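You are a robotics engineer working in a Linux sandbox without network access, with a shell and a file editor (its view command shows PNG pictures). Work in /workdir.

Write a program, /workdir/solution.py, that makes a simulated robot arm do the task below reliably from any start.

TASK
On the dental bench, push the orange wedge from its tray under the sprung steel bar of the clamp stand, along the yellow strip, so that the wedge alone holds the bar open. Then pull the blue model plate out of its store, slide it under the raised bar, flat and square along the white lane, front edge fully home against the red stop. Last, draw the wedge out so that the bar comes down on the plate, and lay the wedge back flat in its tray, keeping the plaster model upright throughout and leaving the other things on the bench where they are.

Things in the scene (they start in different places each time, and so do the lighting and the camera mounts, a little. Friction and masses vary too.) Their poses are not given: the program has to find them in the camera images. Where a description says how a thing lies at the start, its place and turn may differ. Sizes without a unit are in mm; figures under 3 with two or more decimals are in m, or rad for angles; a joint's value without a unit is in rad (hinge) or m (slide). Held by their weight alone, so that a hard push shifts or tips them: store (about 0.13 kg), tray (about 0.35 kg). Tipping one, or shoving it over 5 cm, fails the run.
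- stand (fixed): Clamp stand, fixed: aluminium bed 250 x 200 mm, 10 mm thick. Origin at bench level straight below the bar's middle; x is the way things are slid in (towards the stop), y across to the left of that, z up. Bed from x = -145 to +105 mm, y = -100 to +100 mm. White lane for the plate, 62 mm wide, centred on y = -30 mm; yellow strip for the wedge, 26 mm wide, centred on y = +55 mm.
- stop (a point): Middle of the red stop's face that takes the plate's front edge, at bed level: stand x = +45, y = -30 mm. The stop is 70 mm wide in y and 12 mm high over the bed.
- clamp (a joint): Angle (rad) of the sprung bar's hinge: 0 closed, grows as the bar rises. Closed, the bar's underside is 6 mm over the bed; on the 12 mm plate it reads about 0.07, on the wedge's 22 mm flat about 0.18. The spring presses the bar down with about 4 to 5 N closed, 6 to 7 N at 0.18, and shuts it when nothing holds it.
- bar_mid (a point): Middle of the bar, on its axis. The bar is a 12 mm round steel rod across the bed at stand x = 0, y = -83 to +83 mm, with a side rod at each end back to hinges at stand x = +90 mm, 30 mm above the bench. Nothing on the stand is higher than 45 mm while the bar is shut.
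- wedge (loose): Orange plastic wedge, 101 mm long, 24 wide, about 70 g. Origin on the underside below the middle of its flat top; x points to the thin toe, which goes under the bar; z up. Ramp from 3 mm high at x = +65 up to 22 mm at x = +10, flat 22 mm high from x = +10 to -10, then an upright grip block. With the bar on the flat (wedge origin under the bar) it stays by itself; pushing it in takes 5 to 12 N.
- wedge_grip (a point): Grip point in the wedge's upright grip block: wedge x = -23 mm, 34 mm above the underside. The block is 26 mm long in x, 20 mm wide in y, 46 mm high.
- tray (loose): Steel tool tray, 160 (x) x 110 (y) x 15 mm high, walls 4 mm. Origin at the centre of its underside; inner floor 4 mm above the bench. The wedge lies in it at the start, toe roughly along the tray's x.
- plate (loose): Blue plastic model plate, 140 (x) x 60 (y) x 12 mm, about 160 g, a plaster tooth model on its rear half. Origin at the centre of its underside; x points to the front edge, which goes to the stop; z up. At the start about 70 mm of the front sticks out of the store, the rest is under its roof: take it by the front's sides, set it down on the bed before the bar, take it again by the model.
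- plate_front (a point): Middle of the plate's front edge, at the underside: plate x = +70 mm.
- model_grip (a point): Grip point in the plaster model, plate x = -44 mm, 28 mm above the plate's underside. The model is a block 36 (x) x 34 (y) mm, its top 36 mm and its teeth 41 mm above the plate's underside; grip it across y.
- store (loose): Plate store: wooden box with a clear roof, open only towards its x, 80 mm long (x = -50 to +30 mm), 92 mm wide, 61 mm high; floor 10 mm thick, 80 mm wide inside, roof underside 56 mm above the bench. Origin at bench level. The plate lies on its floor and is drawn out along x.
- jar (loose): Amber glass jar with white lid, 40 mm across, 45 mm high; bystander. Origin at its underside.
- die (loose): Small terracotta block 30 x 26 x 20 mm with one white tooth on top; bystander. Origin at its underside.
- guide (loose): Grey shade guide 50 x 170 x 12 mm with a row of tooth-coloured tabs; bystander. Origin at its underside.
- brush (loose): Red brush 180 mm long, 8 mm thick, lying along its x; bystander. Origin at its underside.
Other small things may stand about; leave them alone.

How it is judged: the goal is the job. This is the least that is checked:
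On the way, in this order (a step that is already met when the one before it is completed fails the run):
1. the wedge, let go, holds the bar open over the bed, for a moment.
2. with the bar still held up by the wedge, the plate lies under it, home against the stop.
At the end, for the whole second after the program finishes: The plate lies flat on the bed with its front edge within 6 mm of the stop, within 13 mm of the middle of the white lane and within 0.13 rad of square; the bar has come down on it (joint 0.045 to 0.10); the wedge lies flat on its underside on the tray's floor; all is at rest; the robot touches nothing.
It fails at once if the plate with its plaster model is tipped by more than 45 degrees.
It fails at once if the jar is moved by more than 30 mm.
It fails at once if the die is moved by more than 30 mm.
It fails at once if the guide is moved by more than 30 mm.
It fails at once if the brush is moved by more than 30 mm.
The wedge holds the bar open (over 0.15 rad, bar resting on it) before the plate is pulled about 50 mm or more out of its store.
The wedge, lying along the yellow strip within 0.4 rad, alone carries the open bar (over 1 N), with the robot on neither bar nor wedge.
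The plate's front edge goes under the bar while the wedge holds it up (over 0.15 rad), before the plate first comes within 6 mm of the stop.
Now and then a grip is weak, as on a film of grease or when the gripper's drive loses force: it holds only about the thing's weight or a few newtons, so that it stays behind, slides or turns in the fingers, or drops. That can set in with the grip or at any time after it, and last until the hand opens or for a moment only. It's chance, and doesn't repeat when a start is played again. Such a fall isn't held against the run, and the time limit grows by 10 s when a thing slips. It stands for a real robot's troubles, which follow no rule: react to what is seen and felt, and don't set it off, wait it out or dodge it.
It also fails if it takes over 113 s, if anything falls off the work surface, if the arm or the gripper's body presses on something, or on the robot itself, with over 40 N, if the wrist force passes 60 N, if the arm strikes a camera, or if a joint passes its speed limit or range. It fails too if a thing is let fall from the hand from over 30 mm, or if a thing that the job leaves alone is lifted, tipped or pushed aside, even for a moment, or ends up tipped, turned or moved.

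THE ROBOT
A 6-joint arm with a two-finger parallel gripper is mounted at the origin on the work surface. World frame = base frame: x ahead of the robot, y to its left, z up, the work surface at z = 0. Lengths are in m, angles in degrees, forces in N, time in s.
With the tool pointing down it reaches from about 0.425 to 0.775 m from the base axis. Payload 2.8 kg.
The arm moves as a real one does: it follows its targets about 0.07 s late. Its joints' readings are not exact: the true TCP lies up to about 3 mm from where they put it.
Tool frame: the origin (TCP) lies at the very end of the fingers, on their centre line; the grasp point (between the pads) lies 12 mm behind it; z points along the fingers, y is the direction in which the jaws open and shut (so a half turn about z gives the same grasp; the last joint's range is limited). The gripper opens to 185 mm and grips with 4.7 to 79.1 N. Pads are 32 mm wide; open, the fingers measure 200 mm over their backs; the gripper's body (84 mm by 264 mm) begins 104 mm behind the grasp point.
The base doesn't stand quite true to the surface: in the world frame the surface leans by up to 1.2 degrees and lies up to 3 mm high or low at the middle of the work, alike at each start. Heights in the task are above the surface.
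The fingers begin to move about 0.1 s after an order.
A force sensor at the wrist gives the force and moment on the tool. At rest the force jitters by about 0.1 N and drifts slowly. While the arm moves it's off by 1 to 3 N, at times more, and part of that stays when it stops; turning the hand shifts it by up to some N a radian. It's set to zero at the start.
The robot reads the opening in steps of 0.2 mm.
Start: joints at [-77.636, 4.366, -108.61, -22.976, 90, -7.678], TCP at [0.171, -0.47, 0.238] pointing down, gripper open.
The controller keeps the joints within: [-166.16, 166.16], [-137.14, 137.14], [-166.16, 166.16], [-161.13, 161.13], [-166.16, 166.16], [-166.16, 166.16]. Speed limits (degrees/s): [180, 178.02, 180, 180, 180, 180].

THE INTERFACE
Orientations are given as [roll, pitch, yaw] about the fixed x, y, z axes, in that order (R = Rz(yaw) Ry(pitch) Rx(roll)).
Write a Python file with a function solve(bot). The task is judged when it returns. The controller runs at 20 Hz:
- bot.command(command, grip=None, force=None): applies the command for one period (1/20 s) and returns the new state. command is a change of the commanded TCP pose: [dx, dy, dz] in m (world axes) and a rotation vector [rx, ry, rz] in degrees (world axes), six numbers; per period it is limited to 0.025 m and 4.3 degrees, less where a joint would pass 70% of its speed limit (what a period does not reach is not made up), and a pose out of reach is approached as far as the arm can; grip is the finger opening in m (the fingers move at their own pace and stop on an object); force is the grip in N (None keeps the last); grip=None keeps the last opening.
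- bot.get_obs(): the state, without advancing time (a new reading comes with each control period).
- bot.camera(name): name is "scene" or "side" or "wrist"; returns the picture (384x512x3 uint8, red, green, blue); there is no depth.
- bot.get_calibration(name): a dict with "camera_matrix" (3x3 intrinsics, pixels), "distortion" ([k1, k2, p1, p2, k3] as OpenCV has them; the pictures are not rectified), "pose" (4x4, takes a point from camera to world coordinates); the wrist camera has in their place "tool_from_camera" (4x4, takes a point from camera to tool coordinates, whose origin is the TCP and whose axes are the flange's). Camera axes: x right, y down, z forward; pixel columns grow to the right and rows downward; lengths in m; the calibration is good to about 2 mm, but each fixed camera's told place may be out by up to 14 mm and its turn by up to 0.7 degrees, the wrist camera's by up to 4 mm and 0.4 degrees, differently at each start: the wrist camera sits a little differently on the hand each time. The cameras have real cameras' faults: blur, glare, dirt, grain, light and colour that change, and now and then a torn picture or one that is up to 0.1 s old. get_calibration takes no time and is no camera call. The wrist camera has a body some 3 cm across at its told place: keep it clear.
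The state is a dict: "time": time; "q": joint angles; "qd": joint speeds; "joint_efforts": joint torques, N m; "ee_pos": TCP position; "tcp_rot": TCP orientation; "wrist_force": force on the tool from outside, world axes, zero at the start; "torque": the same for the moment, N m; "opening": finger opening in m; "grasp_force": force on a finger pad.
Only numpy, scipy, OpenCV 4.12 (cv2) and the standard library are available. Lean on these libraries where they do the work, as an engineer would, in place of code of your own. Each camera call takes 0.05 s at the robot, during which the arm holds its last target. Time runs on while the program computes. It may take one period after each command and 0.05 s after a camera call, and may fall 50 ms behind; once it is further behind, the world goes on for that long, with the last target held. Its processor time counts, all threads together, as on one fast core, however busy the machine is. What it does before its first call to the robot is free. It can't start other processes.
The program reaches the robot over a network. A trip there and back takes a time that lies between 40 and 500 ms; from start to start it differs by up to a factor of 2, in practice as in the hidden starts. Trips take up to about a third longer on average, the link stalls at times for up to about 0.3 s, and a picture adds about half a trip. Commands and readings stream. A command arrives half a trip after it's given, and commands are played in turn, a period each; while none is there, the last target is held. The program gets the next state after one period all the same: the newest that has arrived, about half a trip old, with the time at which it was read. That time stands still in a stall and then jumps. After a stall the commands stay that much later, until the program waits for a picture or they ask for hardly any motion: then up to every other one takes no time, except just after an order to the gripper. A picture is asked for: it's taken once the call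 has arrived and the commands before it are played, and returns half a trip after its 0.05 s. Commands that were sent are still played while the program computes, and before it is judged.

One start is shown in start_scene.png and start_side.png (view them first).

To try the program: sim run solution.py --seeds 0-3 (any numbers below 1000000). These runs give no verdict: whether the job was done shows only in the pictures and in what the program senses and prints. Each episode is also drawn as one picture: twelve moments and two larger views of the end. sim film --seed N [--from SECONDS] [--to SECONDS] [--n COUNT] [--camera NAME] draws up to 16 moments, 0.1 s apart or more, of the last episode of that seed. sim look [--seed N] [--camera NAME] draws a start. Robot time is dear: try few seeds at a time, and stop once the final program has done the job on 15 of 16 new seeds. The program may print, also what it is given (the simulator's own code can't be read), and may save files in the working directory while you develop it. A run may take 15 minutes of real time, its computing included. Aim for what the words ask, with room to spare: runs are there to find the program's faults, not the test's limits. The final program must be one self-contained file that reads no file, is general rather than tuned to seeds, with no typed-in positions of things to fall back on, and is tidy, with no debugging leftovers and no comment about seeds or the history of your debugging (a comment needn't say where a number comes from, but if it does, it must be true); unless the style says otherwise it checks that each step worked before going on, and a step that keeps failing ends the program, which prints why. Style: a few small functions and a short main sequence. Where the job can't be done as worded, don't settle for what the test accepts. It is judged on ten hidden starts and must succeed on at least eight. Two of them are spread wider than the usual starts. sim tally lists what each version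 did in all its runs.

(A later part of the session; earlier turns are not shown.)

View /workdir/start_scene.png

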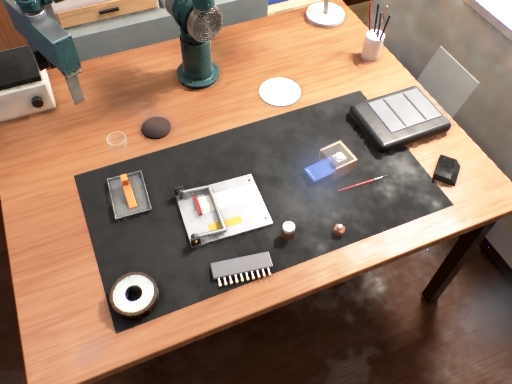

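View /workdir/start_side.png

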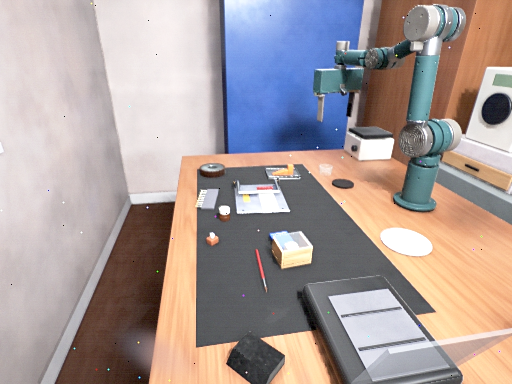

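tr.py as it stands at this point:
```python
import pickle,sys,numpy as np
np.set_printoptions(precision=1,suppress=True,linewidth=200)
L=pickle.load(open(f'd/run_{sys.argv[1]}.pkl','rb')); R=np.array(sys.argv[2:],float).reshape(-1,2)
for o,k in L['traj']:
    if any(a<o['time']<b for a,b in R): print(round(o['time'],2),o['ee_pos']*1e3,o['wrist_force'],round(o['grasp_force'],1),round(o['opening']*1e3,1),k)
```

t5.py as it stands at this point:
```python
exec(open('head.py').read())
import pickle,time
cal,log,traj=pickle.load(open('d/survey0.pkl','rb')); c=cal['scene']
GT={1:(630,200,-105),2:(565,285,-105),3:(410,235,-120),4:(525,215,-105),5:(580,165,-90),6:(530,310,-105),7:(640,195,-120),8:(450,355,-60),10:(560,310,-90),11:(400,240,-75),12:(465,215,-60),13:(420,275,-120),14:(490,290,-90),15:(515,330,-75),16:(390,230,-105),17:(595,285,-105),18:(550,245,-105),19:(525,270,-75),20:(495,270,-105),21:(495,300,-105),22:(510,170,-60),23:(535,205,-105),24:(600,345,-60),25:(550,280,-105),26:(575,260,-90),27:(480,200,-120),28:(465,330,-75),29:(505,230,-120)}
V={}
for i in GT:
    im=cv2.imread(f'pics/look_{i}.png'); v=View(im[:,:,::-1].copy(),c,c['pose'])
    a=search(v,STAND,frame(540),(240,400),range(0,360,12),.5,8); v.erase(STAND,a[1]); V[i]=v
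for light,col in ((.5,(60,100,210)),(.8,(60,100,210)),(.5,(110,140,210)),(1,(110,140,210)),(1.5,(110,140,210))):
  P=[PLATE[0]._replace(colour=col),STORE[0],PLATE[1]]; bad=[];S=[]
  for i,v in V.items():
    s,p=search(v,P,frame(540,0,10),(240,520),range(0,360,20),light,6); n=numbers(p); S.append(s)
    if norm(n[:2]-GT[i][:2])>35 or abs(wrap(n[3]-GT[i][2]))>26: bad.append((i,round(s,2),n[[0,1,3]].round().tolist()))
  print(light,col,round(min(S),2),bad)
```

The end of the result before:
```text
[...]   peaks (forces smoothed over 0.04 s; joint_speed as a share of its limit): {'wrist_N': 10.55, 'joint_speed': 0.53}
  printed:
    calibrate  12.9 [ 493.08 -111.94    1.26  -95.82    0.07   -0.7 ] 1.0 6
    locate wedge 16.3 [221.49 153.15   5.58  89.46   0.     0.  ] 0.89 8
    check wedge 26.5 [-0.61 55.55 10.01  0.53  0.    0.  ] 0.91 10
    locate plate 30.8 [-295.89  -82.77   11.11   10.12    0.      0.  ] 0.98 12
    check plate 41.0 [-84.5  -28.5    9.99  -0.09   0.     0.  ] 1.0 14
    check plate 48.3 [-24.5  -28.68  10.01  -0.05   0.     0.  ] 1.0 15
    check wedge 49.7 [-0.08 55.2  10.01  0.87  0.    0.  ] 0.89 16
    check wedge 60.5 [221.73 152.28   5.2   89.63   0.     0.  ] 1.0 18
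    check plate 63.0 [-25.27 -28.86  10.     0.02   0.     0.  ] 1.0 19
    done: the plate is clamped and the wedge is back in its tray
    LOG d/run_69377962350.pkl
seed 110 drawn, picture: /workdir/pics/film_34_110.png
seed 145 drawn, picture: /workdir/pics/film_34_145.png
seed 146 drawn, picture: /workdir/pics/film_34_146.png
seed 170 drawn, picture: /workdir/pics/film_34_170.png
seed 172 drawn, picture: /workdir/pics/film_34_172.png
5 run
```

```bash
cd /workdir; python3 - <<'E'
import pickle,cv2,numpy as np
out=[]
for f,ns in (('18128589406',(3,6,7,8,9,10,11)),('52206892744',(15,16,17,18,19))):
    L=pickle.load(open(f'd/run_{f}.pkl','rb')); out+=[L['views'][n][0][:,:,::-1] for n in ns]
    for x in L['fits']:
        if x[0][-1] in ns: print(x[0],round(x[3][1],2),end='; ')
    print()
cv2.imwrite('m.png',np.vstack([np.hstack(out[k:k+4]) for k in range(0,12,4)]))
E
python3 tr.py 52206892744 50.2 53.3 | awk 'NR%3==0'; python3 tr.py 50169464222 21 25.7 | awk 'NR%3==0'
```

View /workdir/m.png

```text
[3] 1.0; [7] 0.43; [7] 0.43; [7] 0.42; [6, 7] 0.49; [6, 7] 0.43; [6, 7] 0.47; [6, 7] 0.47; [7] 0.2; [6, 7] 0.28; [7] 0.17; [6, 7] 0.42; [9] 0.44; [9] 0.46; [9] 0.44; [8, 9] 0.5; [8, 9] 0.47; [8, 9] 0.46; [8, 9] 0.47; [9] 0.36; [8, 9] 0.38; [9] 0.2; [8, 9] 0.42; [11] 0.42; [11] 0.45; [11] 0.41; [10, 11] 0.49; [10, 11] 0.44; [10, 11] 0.45; [10, 11] 0.51; [11] 0.25; [10, 11] 0.43; [11] 0.2; [10, 11] 0.3; 
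[15] 0.98; [16] 0.5; [17] 0.51; [19] 0.7; [19] 0.61; [19] 0.67; [18, 19] 0.83; [18, 19] 0.71; [18, 19] 0.71; [18, 19] 0.83; [19] 0.17; [18, 19] 0.39; [19] 0.14; [18, 19] 0.46; 
50.3 [729.4 -24.3  34. ] [-0.3 -0.3  0.1] 40.0 19.8 {}
50.42 [729.4 -24.3  34. ] [-0.3 -0.3  0. ] 40.0 19.8 {'grip': None}
50.61 [729.4 -24.3  34. ] [ 1.6 -0.6 -4.8] 40.0 19.8 {'grip': None}
50.75 [729.6 -24.3  35.1] [-1.7 -0.6 -7.9] 40.0 19.8 {'grip': None}
50.9 [729.6 -24.3  36. ] [-0.6 -1.3 -8.2] 40.0 19.8 {'grip': None}
51.06 [729.5 -24.3  36.3] [-0.1 -1.7 -8.3] 40.0 19.8 {'grip': None}
51.22 [729.6 -23.6  36.7] [-1.1 -2.7 -8.5] 40.0 19.8 {'grip': None}
51.37 [729.9 -17.1  36.9] [-1.1 -2.6 -8.8] 40.0 19.8 {'grip': None}
51.52 [730.2  -6.2  37.2] [-0.5  0.  -7.3] 40.0 19.8 {'grip': None}
51.66 [730.2   4.7  37.3] [-0.8  0.2 -7.7] 40.0 19.8 {'grip': None}
51.8 [730.1  15.4  37.3] [-0.7  0.3 -6.5] 40.0 19.8 {'grip': None}
51.95 [729.8  26.6  37.5] [-1.3 -0.8 -0.5] 40.0 19.8 {'grip': None}
52.11 [731.1  37.8  39.4] [-0.6 -0.4 -0.8] 40.0 19.8 {'grip': None}
52.22 [731.1  45.   39.9] [-0.6  0.1 -0.4] 40.0 19.8 {'grip': None}
52.27 [731.2  48.3  40.2] [-1.   0.4 -0.3] 40.0 19.8 {'grip': None}
52.56 [730.3  56.4  37.6] [-0.6 -0.6 -0.8] 40.0 19.8 {'grip': None}
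52.7 [730.1  58.   37.2] [-0.5  0.  -0.7] 40.0 19.8 {}
52.84 [730.2  59.6  37.1] [-0.7 -0.  -0.7] 40.0 19.8 {}
53.29 [730.1  59.9  37. ] [-0.8 -0.1 -0.9] 40.0 19.8 {}
21.28 [631.  -59.3  80.8] [-0.1  0.2 -0.2] 40.0 19.8 {'grip': None}
21.44 [631.  -59.2  80.8] [-0.2  0.3 -0.1] 5.0 20.0 {'grip': None}
21.52 [631.  -59.1  80.7] [-0.1 -0.  -0.1] 5.0 20.0 {'grip': None}
21.67 [630.7 -59.   78.8] [-0.5  0.9 -0.8] 5.0 20.0 {'grip': None}
21.89 [632.7 -59.5  66. ] [0.2 0.  0.1] 5.0 20.0 {'grip': None}
22.02 [630.9 -59.1  52.9] [-0.1  0.3 -0.2] 5.0 20.0 {'grip': None}
22.18 [630.5 -59.   42. ] [-0.1  0.6  0.2] 5.0 20.0 {'force': 40}
22.33 [631.2 -59.2  40.1] [-0.8  0.3  1.6] 5.0 20.0 {'grip': None}
22.48 [631.2 -59.1  40.1] [-0.2  0.2  2.5] 40.0 19.8 {'grip': None}
22.6 [631.2 -59.1  40.1] [-0.1  0.2  3.4] 40.0 19.8 {'grip': None}
22.78 [631.1 -59.1  40.1] [0.2 0.2 3.8] 40.0 19.8 {'grip': None}
22.92 [631.2 -59.1  40.1] [0.4 0.3 4.1] 40.0 19.8 {'grip': None}
23.07 [630.9 -62.1  40.1] [0.2 2.3 5.9] 40.0 19.8 {'grip': None}
23.23 [630.1 -69.2  40.1] [-0.2  2.1  6.5] 40.0 19.8 {'grip': None}
23.38 [629.  -78.4  40.1] [0.1 2.2 6.9] 40.0 19.8 {'grip': None}
23.52 [628.  -87.   40.1] [0.5 7.9 8.3] 40.0 19.8 {'grip': None}
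23.67 [626.8 -96.4  40.2] [ 1.   9.9 12.7] 40.0 19.8 {'grip': None}
23.84 [ 626.1 -105.8   40.2] [ 0.6 10.  11.5] 40.0 19.8 {'grip': None}
23.96 [ 625.7 -113.    40.2] [ 1.2  8.9 10. ] 40.0 19.8 {'grip': None}
24.12 [ 624.8 -123.6   40.2] [ 1.1  8.9 10.3] 40.0 19.8 {'grip': None}
24.27 [ 624.3 -130.3   40.2] [ 0.9  9.4 10.4] 40.0 19.8 {'grip': None}
24.42 [ 623.9 -134.7   40.2] [ 0.3  6.  10. ] 40.0 19.8 {}
24.52 [ 623.7 -136.2   40.2] [ 0.4  6.5 10. ] 40.0 19.8 {'grip': 0.036000000000000004, 'force': None}
24.74 [ 623.7 -136.9   40.2] [ 0.8  6.3 10.1] 40.0 19.8 {'grip': 0.036000000000000004, 'force': None}
24.88 [ 623.6 -136.9   40.2] [ 0.7  6.4 10. ] 40.0 19.8 {'grip': 0.036000000000000004, 'force': None}
25.02 [ 622.2 -138.2   38.8] [0.4 0.4 0.2] 0.0 29.9 {}
25.15 [ 621.5 -139.9   38.2] [-0.1  0.1  0.1] 0.0 35.7 {}
25.34 [ 622.6 -141.4   39.3] [ 0.2 -0.   0.3] 0.0 35.9 {'grip': None}
25.48 [ 622.8 -141.7   39.4] [-0.1 -0.   0.3] 0.0 36.1 {'grip': None}
25.6 [ 622.7 -141.7   39.5] [-0.  -0.   0.6] 0.0 36.1 {'grip': None}
```

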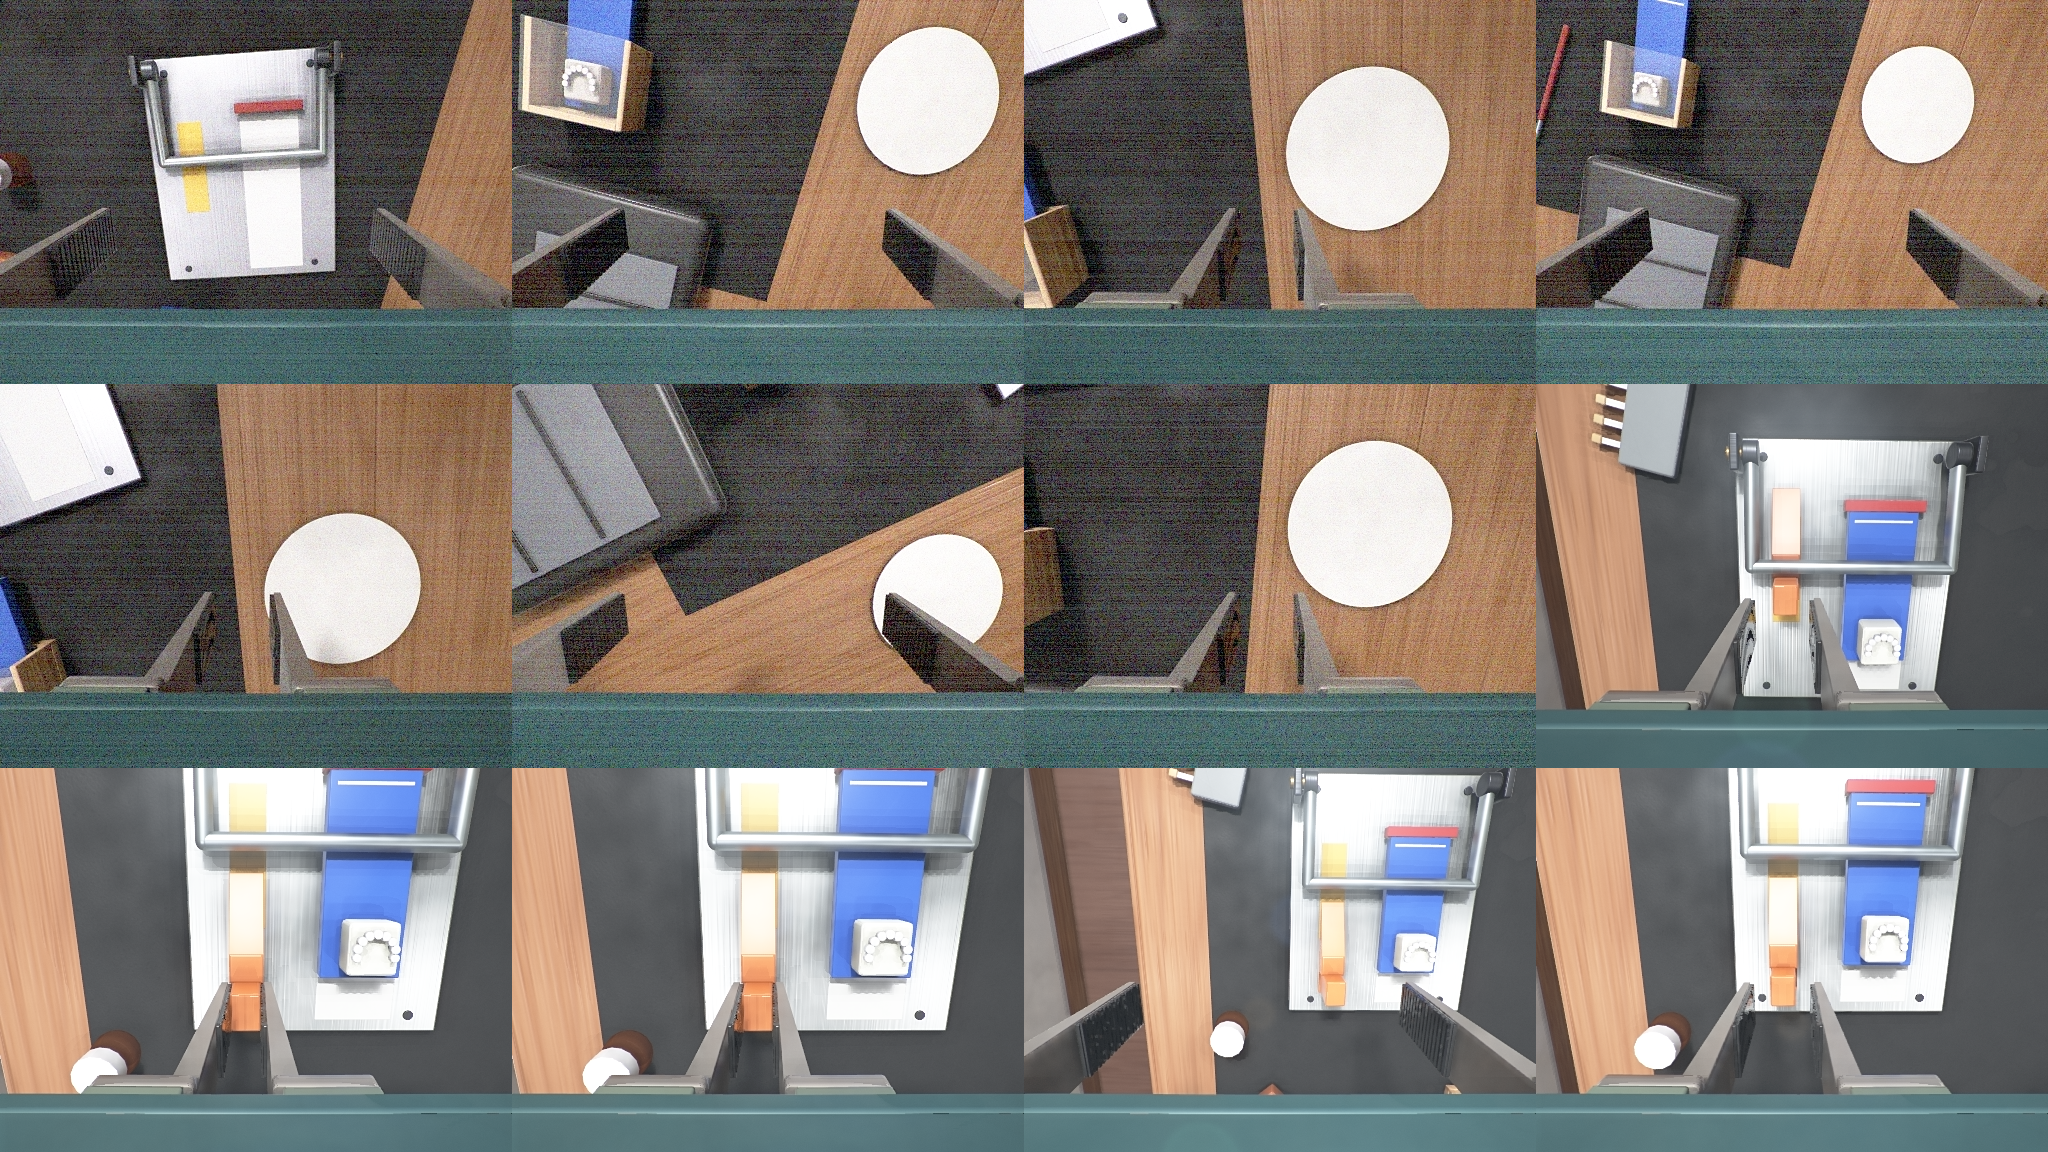

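```bash
cd /workdir; cat > t14.py <<'E'
exec(open('solution.py').read())
import pickle,re,sys,copy
from multiprocessing import Pool
cal,log,traj=pickle.load(open('d/survey0.pkl','rb')); c=cal['scene']
def tray(col): return Part(box((-66,94),(-55,55),(0,)),(col,)*3)
CFG=[(WEDGE.parts,0),([tray(160)]+WEDGE.parts,.3),([tray(160)]+WEDGE.parts,.6),([tray(160)]+WEDGE.parts,0)]
def job(a):
    if isinstance(a,int):
        im=cv2.imread(f'pics/look_{a}.png'); O=[(View(im[:,:,::-1].copy(),c,c['pose']),frame(540),(240,540))]
    else:
        L=pickle.load(open(a,'rb')); V=[View(*x) for x in L['views'][:3]]
        for v in V[1:]: v.erase(hand(v.opening),v.tool)
        O=[(V[0],frame(540),(240,540))]+[(v,frame(yaw=b)@frame(560),(180,280)) for v,b in zip(V[1:],(-35,15))]
    for parts,z,yaws,light,cell in [(STAND,0,range(0,360,12),.5,8),(STORED_PLATE.parts,10,range(0,360,20),1.2,6)]:
        p=max((search(v,parts,m@frame(z=z),e,yaws,light,cell) for v,m,e in O),key=by_score)[0]
        for v,_,_ in O: v.erase(parts,p)
    res=[]
    for parts,light in CFG:
        r=[search(v,parts,m@frame(z=4),e,range(-90,90,20),light,5) for v,m,e in O]; p,s=max(r,key=by_score)
        x,y=numbers(p)[:2]; ok=300<x<660 and -540<y<-230
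        for v,_,_ in (O2:=copy.deepcopy(O)): v.erase([Part(box((-90,120),(-80,80),(0,)),MAT)],p)
        s2=max((search(v,parts,m@frame(z=4),e,range(-90,90,20),light,5) for v,m,e in O2),key=by_score)[1] if not isinstance(a,int) else 0
        res.append((ok,round(s,2),round(s2,2)))
    return a,res
logs=sorted(set(re.findall(r'd/run_\d+.pkl',open('hard.txt').read()+open('out.txt').read())))
with Pool(4) as P: R=P.map(job,logs+list(range(1,9))+list(range(10,110)))
for a,r in R:
    if not isinstance(a,int) or not all(x[0] for x in r): print(a,[(int(o),s,t) for o,s,t in r])
print([sum(r[k][0] for a,r in R) for k in range(len(CFG))],len(R))
E
python3 t14.py
```

```text
d/run_18128589406.pkl [(0, 0.57, 0.52), (0, 0.52, 0.48), (0, 0.46, 0.45), (0, 0.55, 0.49)]
d/run_2275732.pkl [(1, 0.62, 0.49), (1, 0.52, 0.49), (1, 0.49, 0.46), (1, 0.56, 0.51)]
d/run_2275735.pkl [(1, 0.69, 0.59), (1, 0.6, 0.48), (1, 0.56, 0.39), (1, 0.65, 0.57)]
d/run_2275737.pkl [(1, 0.83, 0.52), (1, 0.64, 0.51), (1, 0.57, 0.45), (1, 0.69, 0.55)]
d/run_2275813.pkl [(1, 0.75, 0.49), (1, 0.71, 0.47), (1, 0.64, 0.44), (1, 0.76, 0.48)]
d/run_2275814.pkl [(1, 0.76, 0.46), (1, 0.8, 0.43), (1, 0.79, 0.38), (1, 0.8, 0.45)]
d/run_2275815.pkl [(1, 0.84, 0.49), (1, 0.79, 0.45), (1, 0.71, 0.42), (1, 0.85, 0.47)]
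d/run_2275816.pkl [(1, 0.54, 0.43), (0, 0.48, 0.42), (0, 0.45, 0.4), (0, 0.49, 0.44)]
d/run_47792170522.pkl [(1, 0.83, 0.49), (1, 0.78, 0.45), (1, 0.7, 0.42), (1, 0.84, 0.47)]
d/run_50169464222.pkl [(1, 0.74, 0.55), (1, 0.78, 0.5), (1, 0.78, 0.43), (1, 0.79, 0.53)]
d/run_52206892744.pkl [(1, 0.6, 0.53), (1, 0.52, 0.49), (1, 0.49, 0.45), (1, 0.56, 0.51)]
d/run_69377962350.pkl [(1, 0.76, 0.52), (1, 0.73, 0.47), (1, 0.67, 0.44), (1, 0.77, 0.48)]
17 [(1, 0.74, 0), (1, 0.5, 0), (1, 0.5, 0), (0, 0.5, 0)]
22 [(1, 0.61, 0), (0, 0.53, 0), (0, 0.5, 0), (0, 0.55, 0)]
29 [(1, 0.5, 0), (0, 0.51, 0), (1, 0.52, 0), (0, 0.53, 0)]
33 [(1, 0.7, 0), (1, 0.53, 0), (0, 0.46, 0), (1, 0.58, 0)]
39 [(1, 0.53, 0), (0, 0.46, 0), (1, 0.5, 0), (0, 0.48, 0)]
43 [(1, 0.6, 0), (1, 0.51, 0), (1, 0.51, 0), (0, 0.57, 0)]
48 [(0, 0.49, 0), (0, 0.3, 0), (0, 0.25, 0), (0, 0.39, 0)]
61 [(0, 0.55, 0), (0, 0.5, 0), (0, 0.46, 0), (0, 0.55, 0)]
75 [(0, 0.52, 0), (0, 0.55, 0), (0, 0.45, 0), (0, 0.59, 0)]
76 [(1, 0.5, 0), (0, 0.48, 0), (1, 0.45, 0), (0, 0.5, 0)]
80 [(1, 0.5, 0), (1, 0.4, 0), (1, 0.48, 0), (0, 0.38, 0)]
82 [(1, 0.66, 0), (0, 0.55, 0), (0, 0.52, 0), (0, 0.56, 0)]
98 [(1, 0.47, 0), (0, 0.39, 0), (0, 0.36, 0), (0, 0.4, 0)]
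100 [(0, 0.41, 0), (0, 0.48, 0), (0, 0.46, 0), (0, 0.49, 0)]
101 [(0, 0.61, 0), (0, 0.44, 0), (0, 0.38, 0), (0, 0.59, 0)]
102 [(0, 0.43, 0), (0, 0.44, 0), (0, 0.41, 0), (0, 0.46, 0)]
[np.int64(113), np.int64(106), np.int64(108), np.int64(103)] 120
```

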